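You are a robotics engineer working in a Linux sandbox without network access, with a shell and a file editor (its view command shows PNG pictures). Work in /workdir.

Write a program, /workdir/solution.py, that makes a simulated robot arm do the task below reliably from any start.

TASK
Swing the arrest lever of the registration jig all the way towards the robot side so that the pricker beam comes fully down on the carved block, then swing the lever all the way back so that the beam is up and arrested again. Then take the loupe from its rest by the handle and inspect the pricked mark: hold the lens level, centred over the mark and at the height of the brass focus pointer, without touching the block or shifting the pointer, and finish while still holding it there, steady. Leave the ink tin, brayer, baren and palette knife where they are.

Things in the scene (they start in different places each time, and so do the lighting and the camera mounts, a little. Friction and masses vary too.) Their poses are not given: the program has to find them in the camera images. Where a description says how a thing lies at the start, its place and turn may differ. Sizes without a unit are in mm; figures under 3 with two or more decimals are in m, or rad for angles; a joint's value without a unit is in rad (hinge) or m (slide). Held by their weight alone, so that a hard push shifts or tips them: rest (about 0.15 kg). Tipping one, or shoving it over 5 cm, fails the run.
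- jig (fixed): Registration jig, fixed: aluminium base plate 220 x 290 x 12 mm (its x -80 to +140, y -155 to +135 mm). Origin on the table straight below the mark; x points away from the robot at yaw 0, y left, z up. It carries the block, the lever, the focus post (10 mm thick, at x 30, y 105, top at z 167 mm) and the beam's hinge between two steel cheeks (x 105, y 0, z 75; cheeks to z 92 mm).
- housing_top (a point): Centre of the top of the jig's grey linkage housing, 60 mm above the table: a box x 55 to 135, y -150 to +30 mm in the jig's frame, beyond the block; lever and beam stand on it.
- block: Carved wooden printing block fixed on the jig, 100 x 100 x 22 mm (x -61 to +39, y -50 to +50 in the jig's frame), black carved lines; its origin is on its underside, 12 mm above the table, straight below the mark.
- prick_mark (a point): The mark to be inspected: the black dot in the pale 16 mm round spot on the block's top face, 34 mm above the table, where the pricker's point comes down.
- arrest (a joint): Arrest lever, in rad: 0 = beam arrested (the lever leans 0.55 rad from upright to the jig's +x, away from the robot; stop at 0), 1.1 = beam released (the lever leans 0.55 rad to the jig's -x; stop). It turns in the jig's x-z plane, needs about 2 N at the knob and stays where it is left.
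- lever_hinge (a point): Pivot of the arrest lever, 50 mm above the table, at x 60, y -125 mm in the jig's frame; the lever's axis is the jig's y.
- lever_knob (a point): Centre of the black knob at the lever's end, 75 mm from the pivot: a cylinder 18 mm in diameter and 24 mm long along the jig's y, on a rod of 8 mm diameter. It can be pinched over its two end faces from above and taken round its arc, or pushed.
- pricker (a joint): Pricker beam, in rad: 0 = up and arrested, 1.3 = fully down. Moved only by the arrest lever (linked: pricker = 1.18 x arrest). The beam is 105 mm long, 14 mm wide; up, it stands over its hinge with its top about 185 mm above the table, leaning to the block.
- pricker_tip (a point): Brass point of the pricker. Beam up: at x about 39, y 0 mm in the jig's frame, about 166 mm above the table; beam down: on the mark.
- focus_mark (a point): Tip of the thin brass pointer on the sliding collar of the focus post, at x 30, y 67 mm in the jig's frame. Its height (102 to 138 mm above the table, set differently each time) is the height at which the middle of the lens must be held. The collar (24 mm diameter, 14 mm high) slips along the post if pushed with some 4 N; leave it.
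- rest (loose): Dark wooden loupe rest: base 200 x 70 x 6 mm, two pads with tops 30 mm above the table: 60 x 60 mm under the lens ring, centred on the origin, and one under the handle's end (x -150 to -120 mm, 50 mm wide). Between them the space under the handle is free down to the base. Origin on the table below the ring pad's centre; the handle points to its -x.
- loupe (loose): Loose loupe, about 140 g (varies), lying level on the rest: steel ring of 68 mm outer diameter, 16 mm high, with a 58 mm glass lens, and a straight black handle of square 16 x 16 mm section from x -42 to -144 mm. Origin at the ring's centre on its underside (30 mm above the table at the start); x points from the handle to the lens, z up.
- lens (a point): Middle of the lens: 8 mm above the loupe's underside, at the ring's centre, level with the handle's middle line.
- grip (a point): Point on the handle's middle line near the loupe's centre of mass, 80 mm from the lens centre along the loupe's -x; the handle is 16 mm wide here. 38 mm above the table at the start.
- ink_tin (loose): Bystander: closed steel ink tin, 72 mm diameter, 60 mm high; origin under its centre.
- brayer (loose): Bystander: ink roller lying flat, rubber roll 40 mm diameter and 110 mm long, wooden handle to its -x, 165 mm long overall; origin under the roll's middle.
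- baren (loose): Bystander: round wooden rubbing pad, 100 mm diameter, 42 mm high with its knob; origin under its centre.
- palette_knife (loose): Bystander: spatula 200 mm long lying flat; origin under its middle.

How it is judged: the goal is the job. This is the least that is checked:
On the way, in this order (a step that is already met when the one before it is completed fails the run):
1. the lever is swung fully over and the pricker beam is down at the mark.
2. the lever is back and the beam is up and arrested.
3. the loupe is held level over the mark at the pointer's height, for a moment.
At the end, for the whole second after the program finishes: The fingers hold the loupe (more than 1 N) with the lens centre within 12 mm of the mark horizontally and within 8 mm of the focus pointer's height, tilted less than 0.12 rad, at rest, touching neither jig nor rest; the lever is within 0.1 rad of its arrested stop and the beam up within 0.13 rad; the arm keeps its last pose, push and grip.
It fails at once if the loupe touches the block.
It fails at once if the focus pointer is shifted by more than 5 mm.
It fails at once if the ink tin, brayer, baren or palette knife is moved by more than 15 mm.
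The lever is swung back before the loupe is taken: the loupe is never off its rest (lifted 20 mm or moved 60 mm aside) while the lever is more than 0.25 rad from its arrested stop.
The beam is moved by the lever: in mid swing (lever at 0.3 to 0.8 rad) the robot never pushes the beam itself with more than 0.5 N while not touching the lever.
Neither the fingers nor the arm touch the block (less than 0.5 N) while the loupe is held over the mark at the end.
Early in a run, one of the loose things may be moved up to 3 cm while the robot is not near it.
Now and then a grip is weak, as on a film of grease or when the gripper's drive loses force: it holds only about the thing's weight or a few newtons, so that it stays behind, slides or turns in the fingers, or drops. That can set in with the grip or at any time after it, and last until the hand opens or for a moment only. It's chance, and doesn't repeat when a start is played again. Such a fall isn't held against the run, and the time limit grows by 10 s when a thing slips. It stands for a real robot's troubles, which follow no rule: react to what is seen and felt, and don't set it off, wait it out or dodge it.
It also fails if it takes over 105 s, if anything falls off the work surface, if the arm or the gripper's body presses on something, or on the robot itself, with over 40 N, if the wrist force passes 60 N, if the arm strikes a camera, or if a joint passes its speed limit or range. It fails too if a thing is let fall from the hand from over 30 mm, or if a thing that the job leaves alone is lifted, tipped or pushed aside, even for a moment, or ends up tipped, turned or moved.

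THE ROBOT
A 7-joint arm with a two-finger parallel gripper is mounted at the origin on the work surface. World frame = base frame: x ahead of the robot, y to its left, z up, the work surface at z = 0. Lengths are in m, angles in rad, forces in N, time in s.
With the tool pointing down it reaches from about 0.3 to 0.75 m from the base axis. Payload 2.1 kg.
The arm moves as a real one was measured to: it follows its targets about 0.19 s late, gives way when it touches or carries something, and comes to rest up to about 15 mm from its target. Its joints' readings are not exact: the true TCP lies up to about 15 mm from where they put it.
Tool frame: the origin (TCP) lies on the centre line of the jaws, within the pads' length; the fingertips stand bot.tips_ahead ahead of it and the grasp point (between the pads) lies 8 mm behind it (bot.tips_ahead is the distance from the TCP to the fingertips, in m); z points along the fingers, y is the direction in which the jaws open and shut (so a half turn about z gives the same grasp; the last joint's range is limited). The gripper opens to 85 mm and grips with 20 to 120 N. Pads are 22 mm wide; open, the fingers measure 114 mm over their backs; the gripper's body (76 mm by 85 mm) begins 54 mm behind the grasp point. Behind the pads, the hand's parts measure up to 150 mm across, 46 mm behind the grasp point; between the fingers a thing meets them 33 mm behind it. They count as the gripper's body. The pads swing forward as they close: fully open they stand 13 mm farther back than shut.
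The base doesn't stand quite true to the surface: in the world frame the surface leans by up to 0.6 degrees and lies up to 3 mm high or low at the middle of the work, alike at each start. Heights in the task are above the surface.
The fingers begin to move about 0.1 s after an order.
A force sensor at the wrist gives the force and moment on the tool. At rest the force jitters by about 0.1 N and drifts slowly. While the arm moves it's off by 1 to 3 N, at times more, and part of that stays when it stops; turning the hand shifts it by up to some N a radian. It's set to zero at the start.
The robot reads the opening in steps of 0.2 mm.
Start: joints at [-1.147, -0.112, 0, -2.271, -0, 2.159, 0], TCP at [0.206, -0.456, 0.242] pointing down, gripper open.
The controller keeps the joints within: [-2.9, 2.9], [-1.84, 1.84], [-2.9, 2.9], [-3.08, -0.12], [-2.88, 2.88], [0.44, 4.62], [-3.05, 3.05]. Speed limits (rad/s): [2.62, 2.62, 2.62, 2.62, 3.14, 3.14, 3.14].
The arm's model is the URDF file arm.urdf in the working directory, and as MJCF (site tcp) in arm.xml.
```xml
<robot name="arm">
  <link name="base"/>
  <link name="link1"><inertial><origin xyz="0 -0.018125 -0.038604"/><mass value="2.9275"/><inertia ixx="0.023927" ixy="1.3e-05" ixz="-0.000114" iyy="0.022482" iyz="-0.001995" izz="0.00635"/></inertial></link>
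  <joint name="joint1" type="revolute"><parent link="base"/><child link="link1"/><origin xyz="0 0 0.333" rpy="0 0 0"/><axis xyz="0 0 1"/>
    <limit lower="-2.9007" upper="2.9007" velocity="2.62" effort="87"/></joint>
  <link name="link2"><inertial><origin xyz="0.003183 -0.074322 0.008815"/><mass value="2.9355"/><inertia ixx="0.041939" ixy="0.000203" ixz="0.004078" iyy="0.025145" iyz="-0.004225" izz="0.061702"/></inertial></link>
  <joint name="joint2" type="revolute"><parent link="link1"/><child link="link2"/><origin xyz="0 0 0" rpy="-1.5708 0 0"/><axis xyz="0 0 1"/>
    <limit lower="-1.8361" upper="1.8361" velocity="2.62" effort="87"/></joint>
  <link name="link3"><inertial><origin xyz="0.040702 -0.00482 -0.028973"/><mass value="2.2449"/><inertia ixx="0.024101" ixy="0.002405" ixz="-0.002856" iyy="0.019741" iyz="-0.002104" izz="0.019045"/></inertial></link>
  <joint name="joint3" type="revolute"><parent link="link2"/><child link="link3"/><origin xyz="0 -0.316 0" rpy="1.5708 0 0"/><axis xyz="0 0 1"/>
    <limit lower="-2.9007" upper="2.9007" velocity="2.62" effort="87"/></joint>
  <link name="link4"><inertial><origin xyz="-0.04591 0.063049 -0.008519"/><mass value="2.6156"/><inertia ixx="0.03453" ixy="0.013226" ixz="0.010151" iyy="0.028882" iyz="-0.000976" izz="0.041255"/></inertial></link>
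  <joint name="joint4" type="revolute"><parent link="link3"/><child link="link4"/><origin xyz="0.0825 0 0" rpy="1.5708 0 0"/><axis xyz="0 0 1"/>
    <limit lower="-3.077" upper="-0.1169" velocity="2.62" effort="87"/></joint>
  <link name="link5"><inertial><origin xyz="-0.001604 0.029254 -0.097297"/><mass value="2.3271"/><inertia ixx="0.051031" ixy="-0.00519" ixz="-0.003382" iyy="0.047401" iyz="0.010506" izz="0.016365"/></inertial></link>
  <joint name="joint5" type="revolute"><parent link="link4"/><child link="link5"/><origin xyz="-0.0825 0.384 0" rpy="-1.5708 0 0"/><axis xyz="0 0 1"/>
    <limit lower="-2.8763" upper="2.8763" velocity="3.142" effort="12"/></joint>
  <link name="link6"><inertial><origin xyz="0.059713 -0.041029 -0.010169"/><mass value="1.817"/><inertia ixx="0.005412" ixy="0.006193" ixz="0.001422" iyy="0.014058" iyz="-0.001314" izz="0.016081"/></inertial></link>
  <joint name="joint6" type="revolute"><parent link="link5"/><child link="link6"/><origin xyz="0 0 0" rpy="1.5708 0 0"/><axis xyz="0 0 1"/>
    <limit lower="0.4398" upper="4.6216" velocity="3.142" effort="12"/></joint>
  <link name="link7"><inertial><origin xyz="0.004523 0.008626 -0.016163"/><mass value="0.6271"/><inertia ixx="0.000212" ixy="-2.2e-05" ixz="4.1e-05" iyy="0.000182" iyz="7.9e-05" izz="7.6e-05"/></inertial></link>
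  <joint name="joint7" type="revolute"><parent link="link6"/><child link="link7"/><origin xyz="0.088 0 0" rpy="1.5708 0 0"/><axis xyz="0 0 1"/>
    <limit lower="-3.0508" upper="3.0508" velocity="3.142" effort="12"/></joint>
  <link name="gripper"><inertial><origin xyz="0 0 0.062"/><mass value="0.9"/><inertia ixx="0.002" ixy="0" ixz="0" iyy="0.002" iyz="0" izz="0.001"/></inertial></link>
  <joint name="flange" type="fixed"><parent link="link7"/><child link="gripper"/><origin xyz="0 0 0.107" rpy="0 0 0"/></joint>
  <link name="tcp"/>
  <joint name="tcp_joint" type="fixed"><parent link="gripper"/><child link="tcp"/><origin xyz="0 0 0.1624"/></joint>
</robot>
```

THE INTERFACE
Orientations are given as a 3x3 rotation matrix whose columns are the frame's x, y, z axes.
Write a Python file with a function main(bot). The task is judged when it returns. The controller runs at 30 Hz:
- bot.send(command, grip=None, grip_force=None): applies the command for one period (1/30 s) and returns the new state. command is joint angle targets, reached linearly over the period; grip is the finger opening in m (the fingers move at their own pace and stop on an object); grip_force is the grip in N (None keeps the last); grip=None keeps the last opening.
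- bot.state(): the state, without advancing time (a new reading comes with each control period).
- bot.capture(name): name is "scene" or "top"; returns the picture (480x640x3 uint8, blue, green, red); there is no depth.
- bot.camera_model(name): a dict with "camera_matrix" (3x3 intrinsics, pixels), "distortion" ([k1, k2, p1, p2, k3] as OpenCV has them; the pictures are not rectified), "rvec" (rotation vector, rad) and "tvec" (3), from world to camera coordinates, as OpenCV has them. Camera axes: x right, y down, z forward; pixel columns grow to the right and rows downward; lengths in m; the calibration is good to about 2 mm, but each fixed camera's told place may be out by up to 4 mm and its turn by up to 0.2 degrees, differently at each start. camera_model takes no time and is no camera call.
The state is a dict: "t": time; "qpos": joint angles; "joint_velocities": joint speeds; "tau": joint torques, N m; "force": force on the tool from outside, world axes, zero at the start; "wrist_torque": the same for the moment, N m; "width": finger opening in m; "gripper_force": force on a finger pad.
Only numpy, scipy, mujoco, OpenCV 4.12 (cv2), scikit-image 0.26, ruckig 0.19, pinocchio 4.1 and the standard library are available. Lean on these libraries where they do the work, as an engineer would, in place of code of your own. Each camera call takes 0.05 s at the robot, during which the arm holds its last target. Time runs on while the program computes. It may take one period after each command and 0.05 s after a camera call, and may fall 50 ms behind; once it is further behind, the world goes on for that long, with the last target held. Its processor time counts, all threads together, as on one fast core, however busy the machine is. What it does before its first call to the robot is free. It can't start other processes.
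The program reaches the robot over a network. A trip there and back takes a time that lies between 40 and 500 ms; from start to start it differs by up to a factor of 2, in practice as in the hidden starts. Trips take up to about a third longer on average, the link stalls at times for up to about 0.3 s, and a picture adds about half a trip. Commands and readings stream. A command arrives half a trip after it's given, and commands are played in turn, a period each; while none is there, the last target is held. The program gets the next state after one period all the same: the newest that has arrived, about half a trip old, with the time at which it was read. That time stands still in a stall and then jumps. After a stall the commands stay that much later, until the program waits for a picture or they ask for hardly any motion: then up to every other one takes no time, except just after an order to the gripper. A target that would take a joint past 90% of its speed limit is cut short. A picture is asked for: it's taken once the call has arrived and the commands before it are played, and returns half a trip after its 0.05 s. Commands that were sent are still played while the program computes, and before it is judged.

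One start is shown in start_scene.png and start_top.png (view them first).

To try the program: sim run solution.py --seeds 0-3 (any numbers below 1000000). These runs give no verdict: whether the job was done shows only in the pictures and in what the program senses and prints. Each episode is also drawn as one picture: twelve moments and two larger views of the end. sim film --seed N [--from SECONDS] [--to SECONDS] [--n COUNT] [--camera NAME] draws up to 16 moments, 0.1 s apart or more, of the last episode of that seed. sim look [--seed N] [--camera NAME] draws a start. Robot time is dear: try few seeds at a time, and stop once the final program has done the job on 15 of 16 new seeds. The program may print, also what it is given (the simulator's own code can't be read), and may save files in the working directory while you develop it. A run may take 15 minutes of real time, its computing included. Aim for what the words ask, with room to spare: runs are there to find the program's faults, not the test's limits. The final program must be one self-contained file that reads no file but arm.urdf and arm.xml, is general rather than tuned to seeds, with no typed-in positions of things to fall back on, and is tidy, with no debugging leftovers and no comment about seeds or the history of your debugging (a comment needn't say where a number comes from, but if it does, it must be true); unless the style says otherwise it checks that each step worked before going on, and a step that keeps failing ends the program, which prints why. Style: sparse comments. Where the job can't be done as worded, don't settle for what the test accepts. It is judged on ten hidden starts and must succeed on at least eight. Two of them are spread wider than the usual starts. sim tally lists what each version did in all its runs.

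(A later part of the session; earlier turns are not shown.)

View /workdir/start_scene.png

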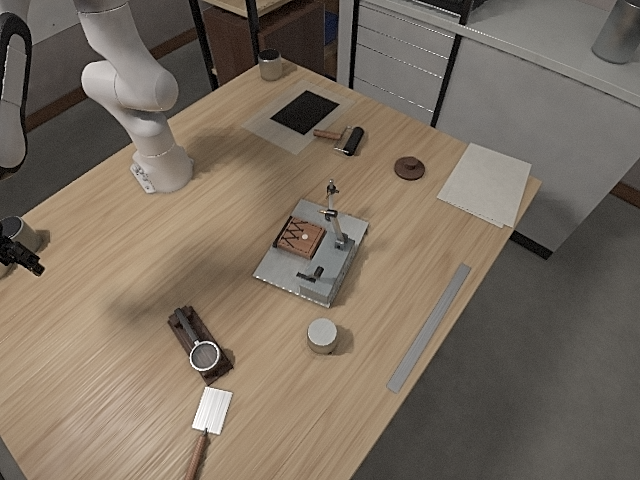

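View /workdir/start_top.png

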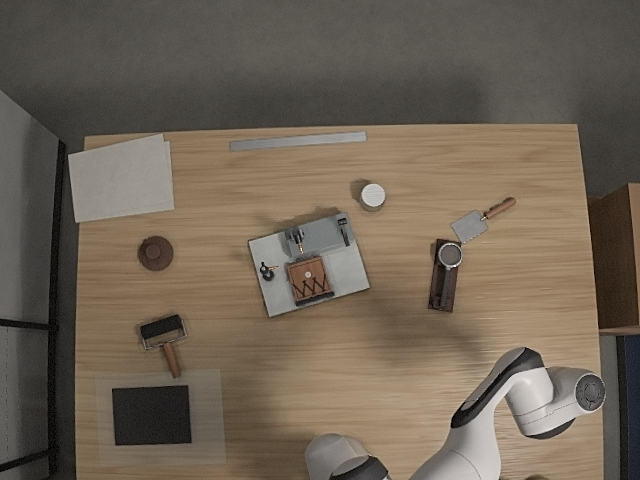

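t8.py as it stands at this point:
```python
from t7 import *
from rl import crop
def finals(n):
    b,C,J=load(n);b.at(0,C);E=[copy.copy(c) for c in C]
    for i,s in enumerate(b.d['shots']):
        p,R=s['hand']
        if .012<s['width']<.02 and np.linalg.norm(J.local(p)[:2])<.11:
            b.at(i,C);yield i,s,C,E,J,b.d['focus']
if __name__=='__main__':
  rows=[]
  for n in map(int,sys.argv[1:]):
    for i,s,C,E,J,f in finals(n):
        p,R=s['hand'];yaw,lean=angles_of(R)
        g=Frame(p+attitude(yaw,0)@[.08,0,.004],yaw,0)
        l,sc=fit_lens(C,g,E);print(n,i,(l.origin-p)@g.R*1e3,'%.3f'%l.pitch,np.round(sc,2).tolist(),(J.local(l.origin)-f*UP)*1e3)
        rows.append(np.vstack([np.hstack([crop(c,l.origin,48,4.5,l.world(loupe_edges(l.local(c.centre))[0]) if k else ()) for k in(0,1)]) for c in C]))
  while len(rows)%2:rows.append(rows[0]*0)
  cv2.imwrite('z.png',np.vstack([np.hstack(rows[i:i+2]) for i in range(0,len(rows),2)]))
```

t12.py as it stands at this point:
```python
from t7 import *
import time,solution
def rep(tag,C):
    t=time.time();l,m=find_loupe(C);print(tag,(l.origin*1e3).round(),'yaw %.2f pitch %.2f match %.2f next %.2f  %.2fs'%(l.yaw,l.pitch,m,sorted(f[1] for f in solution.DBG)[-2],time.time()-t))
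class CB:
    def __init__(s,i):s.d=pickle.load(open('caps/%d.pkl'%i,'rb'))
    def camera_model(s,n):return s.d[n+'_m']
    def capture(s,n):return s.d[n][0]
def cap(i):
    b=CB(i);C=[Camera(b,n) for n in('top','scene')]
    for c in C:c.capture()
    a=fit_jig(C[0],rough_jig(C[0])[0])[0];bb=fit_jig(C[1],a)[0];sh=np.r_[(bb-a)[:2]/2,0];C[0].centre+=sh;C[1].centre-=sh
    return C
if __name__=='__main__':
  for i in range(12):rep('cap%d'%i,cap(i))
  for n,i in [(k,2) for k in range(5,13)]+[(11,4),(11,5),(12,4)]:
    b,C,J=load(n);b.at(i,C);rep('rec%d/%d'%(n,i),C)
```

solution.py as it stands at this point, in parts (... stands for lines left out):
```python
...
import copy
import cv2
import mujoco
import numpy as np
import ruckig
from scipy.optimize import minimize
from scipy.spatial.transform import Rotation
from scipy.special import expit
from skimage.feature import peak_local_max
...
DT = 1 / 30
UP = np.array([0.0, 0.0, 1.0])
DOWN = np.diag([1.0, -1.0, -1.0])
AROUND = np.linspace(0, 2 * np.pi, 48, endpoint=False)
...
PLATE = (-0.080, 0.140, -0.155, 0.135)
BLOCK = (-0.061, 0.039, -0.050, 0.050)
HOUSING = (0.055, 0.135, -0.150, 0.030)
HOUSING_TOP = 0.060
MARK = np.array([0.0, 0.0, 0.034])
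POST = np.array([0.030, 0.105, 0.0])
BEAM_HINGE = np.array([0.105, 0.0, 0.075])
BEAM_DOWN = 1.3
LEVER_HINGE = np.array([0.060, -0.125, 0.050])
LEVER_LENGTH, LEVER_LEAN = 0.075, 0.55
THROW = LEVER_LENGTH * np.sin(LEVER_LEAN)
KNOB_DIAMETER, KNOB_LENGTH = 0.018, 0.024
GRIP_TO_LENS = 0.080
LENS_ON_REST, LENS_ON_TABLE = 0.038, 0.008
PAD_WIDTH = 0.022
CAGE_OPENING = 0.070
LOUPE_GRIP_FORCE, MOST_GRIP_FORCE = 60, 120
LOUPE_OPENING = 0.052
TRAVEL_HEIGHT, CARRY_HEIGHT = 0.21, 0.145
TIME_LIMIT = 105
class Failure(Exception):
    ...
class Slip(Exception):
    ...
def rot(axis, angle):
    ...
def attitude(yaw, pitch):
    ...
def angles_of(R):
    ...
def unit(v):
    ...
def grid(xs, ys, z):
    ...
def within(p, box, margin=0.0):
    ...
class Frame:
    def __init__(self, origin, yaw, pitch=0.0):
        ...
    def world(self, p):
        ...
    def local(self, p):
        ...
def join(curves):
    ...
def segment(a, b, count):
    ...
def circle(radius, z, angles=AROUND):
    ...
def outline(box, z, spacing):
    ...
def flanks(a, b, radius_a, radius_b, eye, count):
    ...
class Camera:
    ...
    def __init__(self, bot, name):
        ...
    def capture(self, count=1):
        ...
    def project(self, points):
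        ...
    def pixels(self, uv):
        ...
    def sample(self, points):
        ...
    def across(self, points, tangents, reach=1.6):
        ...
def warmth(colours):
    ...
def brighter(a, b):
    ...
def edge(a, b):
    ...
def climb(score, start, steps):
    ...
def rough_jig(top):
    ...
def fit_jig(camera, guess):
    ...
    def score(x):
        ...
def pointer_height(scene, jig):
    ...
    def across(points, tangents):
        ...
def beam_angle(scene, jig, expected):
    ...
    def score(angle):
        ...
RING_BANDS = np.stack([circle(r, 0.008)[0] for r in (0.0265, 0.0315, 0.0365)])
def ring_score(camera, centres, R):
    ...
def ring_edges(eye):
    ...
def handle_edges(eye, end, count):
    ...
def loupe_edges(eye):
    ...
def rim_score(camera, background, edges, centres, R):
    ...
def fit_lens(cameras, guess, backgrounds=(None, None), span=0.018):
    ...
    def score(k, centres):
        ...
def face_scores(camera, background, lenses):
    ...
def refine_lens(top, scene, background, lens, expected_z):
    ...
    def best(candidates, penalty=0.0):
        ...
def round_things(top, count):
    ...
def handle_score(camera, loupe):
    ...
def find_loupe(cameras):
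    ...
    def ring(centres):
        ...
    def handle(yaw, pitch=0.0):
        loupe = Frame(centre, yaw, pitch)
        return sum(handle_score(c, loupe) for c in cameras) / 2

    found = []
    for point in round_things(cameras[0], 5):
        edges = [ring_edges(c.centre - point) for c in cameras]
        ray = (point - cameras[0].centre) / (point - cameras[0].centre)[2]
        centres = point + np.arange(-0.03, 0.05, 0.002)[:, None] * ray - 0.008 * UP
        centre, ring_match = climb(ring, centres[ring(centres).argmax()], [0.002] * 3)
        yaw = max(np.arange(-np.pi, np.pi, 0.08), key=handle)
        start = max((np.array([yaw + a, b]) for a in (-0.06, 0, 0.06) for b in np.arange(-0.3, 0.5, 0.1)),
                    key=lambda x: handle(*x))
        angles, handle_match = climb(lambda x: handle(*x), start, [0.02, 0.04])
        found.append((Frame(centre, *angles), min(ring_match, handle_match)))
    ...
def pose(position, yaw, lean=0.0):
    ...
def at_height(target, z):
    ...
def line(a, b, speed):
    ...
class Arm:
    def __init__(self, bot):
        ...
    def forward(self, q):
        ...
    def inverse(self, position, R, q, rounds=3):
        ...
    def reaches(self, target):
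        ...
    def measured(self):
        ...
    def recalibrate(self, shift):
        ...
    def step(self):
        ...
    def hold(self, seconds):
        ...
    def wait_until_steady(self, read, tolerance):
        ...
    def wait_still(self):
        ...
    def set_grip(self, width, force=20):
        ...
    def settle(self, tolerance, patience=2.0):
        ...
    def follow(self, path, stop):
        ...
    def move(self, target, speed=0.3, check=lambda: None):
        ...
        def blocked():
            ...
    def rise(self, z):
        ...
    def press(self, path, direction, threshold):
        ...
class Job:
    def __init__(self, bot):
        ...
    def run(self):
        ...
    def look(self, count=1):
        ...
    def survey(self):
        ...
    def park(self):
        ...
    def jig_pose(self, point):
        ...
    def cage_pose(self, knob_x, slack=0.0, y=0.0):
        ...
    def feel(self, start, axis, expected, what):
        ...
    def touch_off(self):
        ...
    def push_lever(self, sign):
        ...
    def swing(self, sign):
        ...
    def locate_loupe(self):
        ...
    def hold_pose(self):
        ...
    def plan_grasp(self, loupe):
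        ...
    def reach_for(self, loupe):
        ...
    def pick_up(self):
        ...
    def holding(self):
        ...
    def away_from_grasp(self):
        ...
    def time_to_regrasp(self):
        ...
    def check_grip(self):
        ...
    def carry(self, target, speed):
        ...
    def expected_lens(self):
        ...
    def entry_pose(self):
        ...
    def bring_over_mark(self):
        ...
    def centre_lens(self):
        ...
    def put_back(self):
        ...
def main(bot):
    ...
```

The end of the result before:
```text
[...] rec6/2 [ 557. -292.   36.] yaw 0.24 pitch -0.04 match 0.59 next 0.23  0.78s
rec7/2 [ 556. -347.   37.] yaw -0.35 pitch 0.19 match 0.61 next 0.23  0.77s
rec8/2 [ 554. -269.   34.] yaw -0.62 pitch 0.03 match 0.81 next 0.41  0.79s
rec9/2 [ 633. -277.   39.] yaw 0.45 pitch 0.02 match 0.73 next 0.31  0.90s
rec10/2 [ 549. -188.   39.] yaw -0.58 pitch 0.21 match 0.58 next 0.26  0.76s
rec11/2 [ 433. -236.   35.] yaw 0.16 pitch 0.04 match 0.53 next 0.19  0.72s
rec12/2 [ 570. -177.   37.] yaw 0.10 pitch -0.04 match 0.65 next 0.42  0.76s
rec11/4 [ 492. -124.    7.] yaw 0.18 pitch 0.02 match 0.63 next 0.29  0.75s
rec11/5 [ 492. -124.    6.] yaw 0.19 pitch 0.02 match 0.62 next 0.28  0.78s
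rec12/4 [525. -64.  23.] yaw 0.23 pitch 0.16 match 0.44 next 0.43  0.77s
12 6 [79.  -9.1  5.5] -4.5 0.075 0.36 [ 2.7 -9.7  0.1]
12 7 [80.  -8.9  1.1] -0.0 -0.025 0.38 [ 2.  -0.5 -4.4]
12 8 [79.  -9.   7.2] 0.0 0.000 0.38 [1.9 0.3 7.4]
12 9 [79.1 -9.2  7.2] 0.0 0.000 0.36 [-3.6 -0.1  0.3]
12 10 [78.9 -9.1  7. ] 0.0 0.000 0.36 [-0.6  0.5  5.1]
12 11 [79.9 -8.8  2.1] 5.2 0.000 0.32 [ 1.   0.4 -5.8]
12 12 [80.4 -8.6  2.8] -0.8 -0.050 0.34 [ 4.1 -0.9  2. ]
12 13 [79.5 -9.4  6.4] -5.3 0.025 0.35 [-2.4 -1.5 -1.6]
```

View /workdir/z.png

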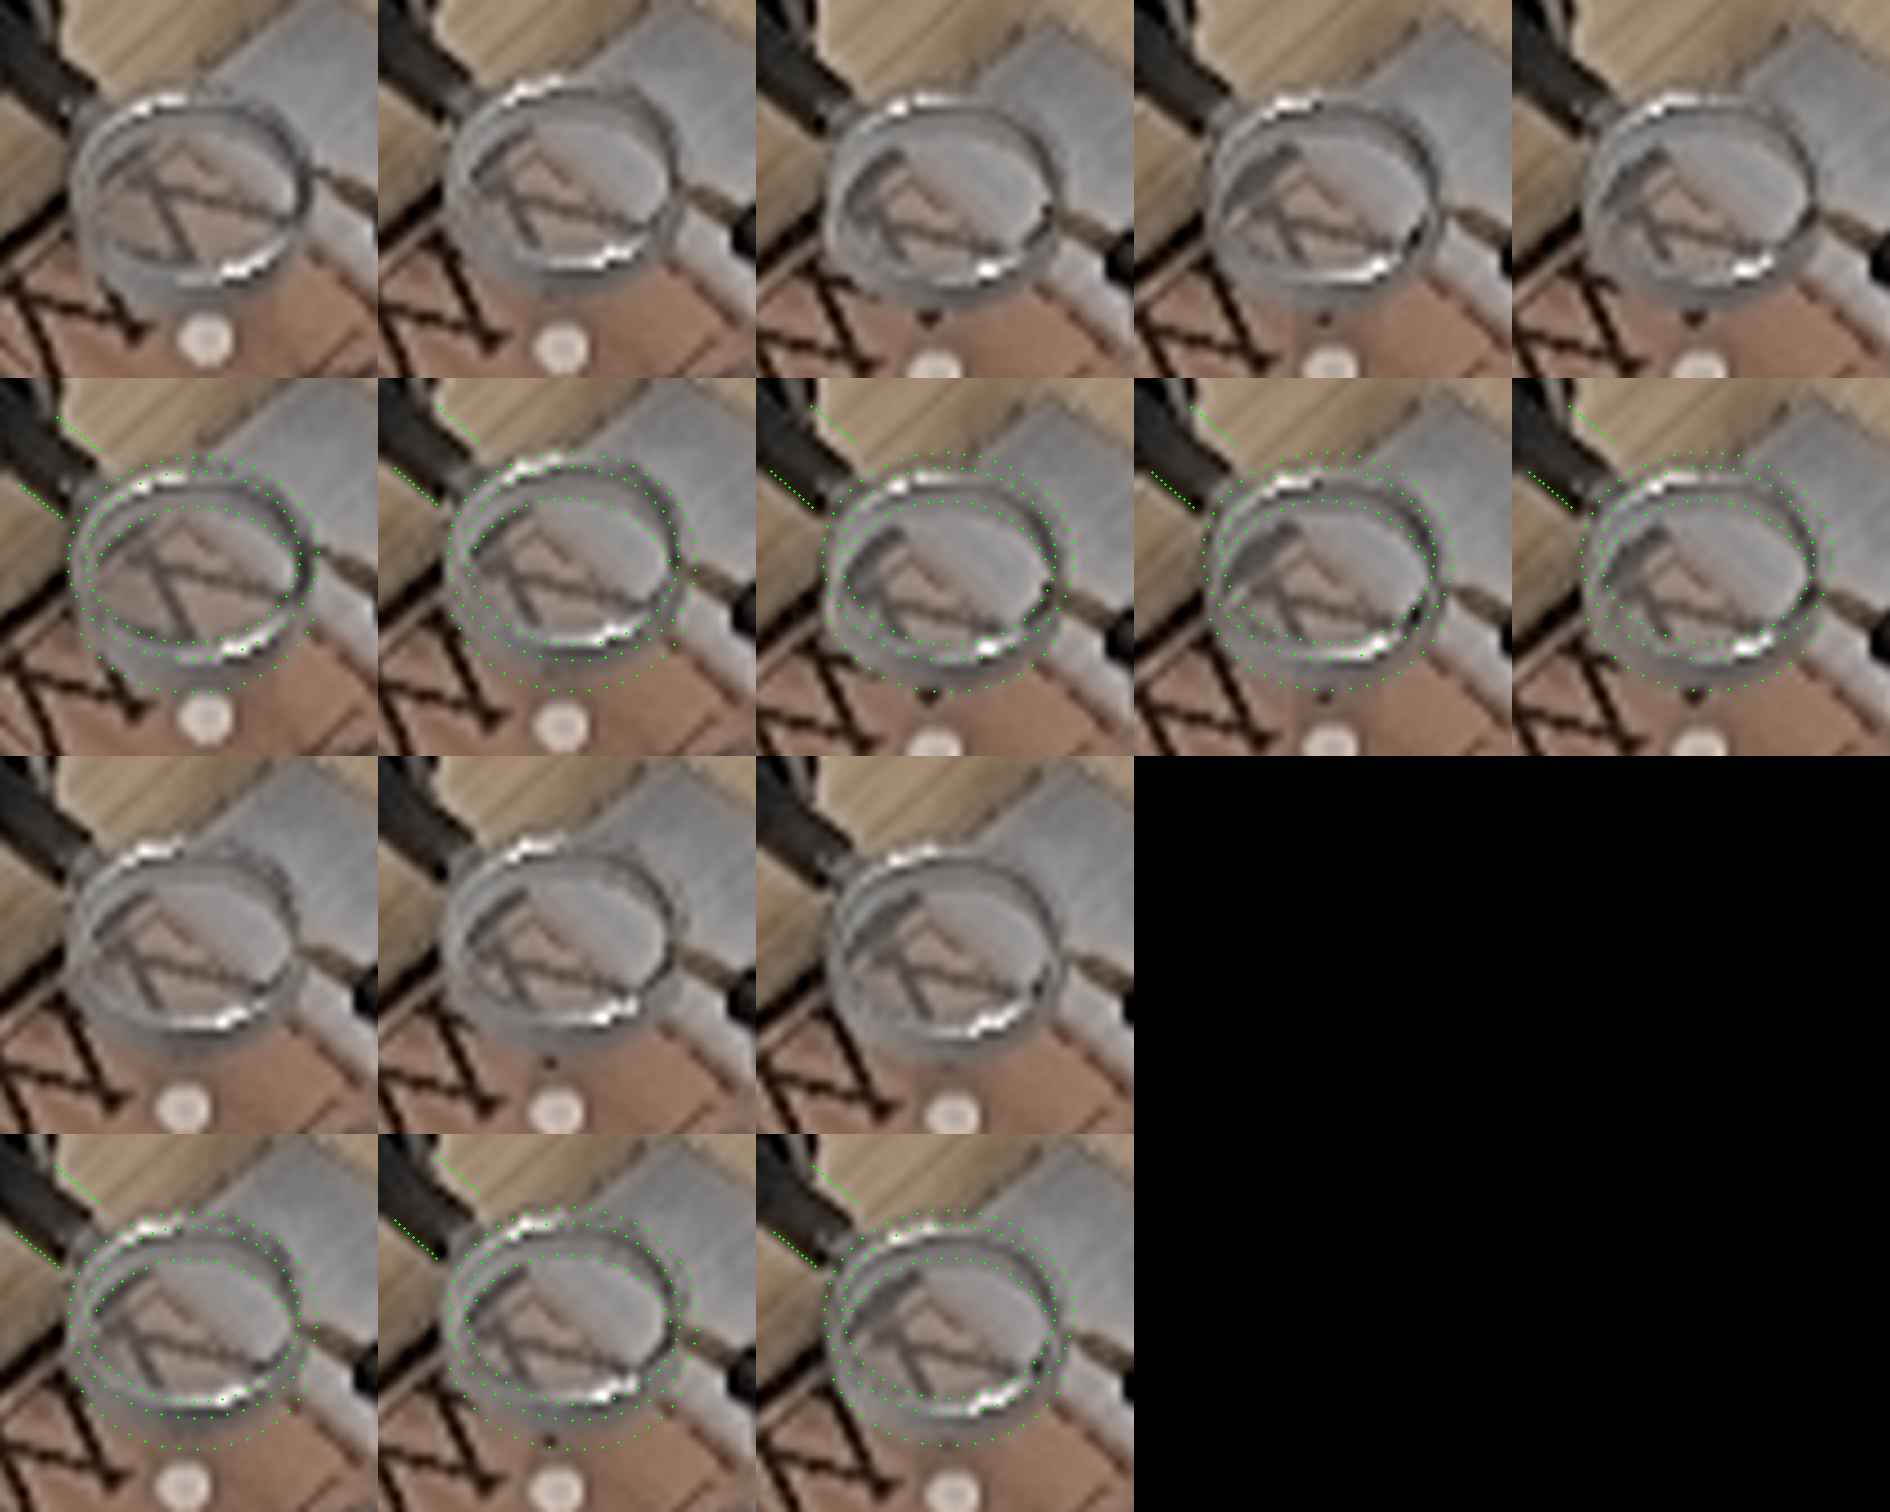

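```bash
cd /workdir; cat > t13.py <<'E'
from t8 import *
import time
out={}
for n in (0,1,2,4,5,6,7,8,9,10,12):
    for i,s,C,E,J,f in finals(n):
        p,R=s['hand'];yaw,lean=angles_of(R)
        g=Frame(p+attitude(yaw,0)@[.08,0,.004],yaw,0)
        l,sc=fit_lens(C,g,E);ray=(l.origin-C[0].centre)/(l.origin-C[0].centre)[2]
        Z,P=np.meshgrid(np.arange(-.0105,.0106,.0015),np.arange(-.3,.301,.06),indexing='ij')
        cs=[Frame(l.origin+z*ray,yaw,q) for z,q in zip(Z.ravel(),P.ravel())]
        ed=loupe_edges(l.local(C[1].centre));t=time.time()
        a=np.array([rim_score(C[1],E[1],ed,c.origin,c.R) for c in cs]);b=face_scores(C[1],E[1],cs)
        out[n,i]=(Z.ravel()*1e3+(l.origin-p)[2]*1e3,P.ravel(),a,b)
print(time.time()-t)
pickle.dump(out,open('scan.pkl','wb'))
E
OMP_NUM_THREADS=1 python t13.py; cat > t14.py <<'E'
import pickle,numpy as np
for k,(Z,P,a,b) in pickle.load(open('scan.pkl','rb')).items():
    r=[]
    for v,T in ((a/a.std(),4),(b/b.std(),4),(a/a.std()+b/b.std(),3),(a/a.std()+b/b.std()-np.abs(P)/.2,2)):
        w=np.exp(T*(v-v.max()));w/=w.sum();r.append('%5.1f %5.2f (%.1f)'%(w@Z,w@P,np.sqrt(w@(Z-w@Z)**2)))
    print('%2d %2d'%k,*r,sep='   | ')
E
python t14.py
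sed -i 's/found.append((Frame(centre, \*angles), min(ring_match, handle_match)))/found.append((Frame(centre, *angles), min(ring_match, handle_match),ring_match,handle_match))/; s/^    return max(found, key=lambda f: f\[1\])\n\n\nDBG/X/' solution.py; python - <<'E'
from t12 import *
def show(C):
    find_loupe(C)
    print(*['%s r%.2f h%.2f'%((f[0].origin*1e3).round(),f[2],f[3]) for f in sorted(solution.DBG,key=lambda f:-f[1])[:3]],sep=' | ')
for i in (5,9,10,11):show(cap(i))
for n,i in [(5,2),(8,2),(11,2),(12,2),(11,4),(12,4)]:
    b,C,J=load(n);b.at(i,C);show(C)
E
```

```text
0.3562157154083252
 0  8   |   3.1 -0.08 (2.1)   |   4.8 -0.04 (1.1)   |   4.5 -0.04 (0.8)   |   4.5 -0.03 (1.2)
 1  8   |   6.5 -0.13 (1.8)   |   5.2 -0.07 (1.8)   |   5.9 -0.08 (1.2)   |   5.6 -0.06 (1.4)
 2  8   |  10.3 -0.05 (1.0)   |  11.1 -0.02 (0.8)   |  10.9 -0.02 (0.6)   |  10.9 -0.02 (0.8)
 4  4   |   1.9 -0.09 (2.1)   |   2.3 -0.11 (2.3)   |   1.9 -0.09 (1.6)   |   1.9 -0.06 (1.9)
 4  7   |   1.7 -0.09 (1.8)   |   3.4 -0.10 (2.3)   |   2.1 -0.09 (1.6)   |   2.6 -0.07 (2.0)
 4  8   |   2.9 -0.16 (2.2)   |   2.5 -0.08 (1.5)   |   2.1 -0.10 (1.2)   |   2.1 -0.07 (1.6)
 5  4   |   2.7 -0.05 (1.0)   |   2.8 -0.03 (2.2)   |   2.8 -0.04 (1.1)   |   2.6 -0.02 (1.3)
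 5  5   |   2.5 -0.03 (0.8)   |   3.7 -0.05 (1.8)   |   2.7 -0.03 (0.7)   |   2.6 -0.02 (1.0)
 6  4   |   4.2 -0.09 (1.4)   |   5.7 -0.04 (1.3)   |   5.1 -0.04 (1.0)   |   5.0 -0.03 (1.1)
 6  5   |   5.1 -0.05 (1.0)   |   6.9 -0.07 (1.1)   |   6.0 -0.06 (1.0)   |   6.0 -0.04 (1.1)
 7  4   |   7.0 -0.00 (0.3)   |   7.5 -0.00 (1.0)   |   7.0  0.00 (0.3)   |   7.1  0.00 (0.5)
 7  5   |   7.5 -0.01 (0.5)   |   8.3 -0.01 (1.0)   |   7.6 -0.01 (0.5)   |   7.7 -0.01 (0.7)
 8  4   |   5.3 -0.14 (1.7)   |   6.0 -0.11 (1.7)   |   6.0 -0.11 (1.0)   |   5.8 -0.09 (1.4)
 8  5   |   6.5 -0.07 (2.5)   |   5.4 -0.04 (2.7)   |   7.1 -0.07 (1.3)   |   6.8 -0.05 (1.9)
 9  6   |   6.2 -0.06 (0.6)   |   6.6 -0.06 (1.1)   |   6.2 -0.06 (0.4)   |   6.3 -0.05 (0.7)
 9  7   |   6.2 -0.06 (0.7)   |   6.7 -0.08 (1.3)   |   6.3 -0.06 (0.4)   |   6.4 -0.05 (0.7)
10  4   |  -6.7 -0.22 (3.0)   |  -8.0 -0.18 (1.9)   |  -7.7 -0.21 (1.2)   |  -7.9 -0.17 (1.7)
10  7   |  10.3 -0.11 (2.6)   |   6.5  0.03 (2.5)   |   8.6 -0.06 (1.4)   |   8.5 -0.03 (2.0)
10  8   |   8.4 -0.09 (1.9)   |   6.2  0.11 (2.6)   |   7.8 -0.02 (1.3)   |   7.7 -0.01 (1.9)
12  6   |   3.5  0.07 (1.2)   |   4.8  0.07 (2.0)   |   3.9  0.07 (0.9)   |   4.1  0.05 (1.6)
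12  7   |   3.1  0.04 (2.3)   |   4.9  0.05 (1.8)   |   3.9  0.06 (1.7)   |   3.9  0.03 (2.3)
12  8   |   4.8  0.08 (1.4)   |   5.8  0.02 (1.8)   |   5.4  0.06 (1.5)   |   5.8  0.04 (1.7)
12  9   |   3.0  0.04 (1.4)   |   4.8 -0.03 (2.2)   |   3.5  0.04 (1.4)   |   3.6  0.02 (2.0)
12 10   |   3.7  0.07 (1.7)   |   5.9  0.00 (1.7)   |   5.1  0.06 (1.7)   |   5.5  0.03 (2.0)
12 11   |   3.2  0.05 (1.5)   |   5.0  0.05 (1.7)   |   4.0  0.07 (1.1)   |   3.7  0.04 (1.7)
12 12   |   5.1  0.11 (0.9)   |   5.6 -0.01 (1.6)   |   5.2  0.10 (1.0)   |   5.3  0.06 (1.8)
12 13   |   4.0  0.09 (1.0)   |   5.5  0.04 (1.7)   |   4.3  0.09 (0.9)   |   4.5  0.05 (1.7)
[ 525. -323.   30.] r0.77 h0.69 | [ 423. -242.    9.] r0.40 h0.64 | [ 252. -536.   21.] r0.25 h0.26
[ 631. -342.   30.] r0.83 h0.75 | [ 549. -247.    8.] r0.39 h0.52 | [ 258. -530.    9.] r0.26 h0.27
[ 450. -376.   34.] r0.76 h0.51 | [ 340. -311.   14.] r0.34 h0.36 | [ 245. -526.    6.] r0.25 h0.24
[ 608. -342.   38.] r0.76 h0.59 | [ 498. -275.   11.] r0.37 h0.62 | [ 252. -525.   21.] r0.25 h0.28
[ 528. -265.   38.] r0.83 h0.52 | [543.  54.  20.] r0.38 h0.33 | [ 763. -187.   55.] r0.38 h0.25
[ 554. -269.   34.] r0.81 h0.84 | [ 453. -196.   17.] r0.41 h0.78 | [374.   0.  67.] r0.20 h0.29
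[ 433. -236.   35.] r0.78 h0.53 | [348.  -0.  80.] r0.19 h0.21 | [372.  34.  59.] r0.18 h0.18
[ 570. -177.   37.] r0.78 h0.65 | [393. 423.  15.] r0.42 h0.42 | [ 758. -164.   51.] r0.42 h0.29
[ 492. -124.    7.] r0.63 h0.68 | [ 316. -250.    8.] r0.30 h0.29 | [331.   1.  69.] r0.22 h0.18
[525. -64.  23.] r0.44 h0.69 | [393. 423.  16.] r0.43 h0.43 | [ 758. -164.   51.] r0.42 h0.29
```

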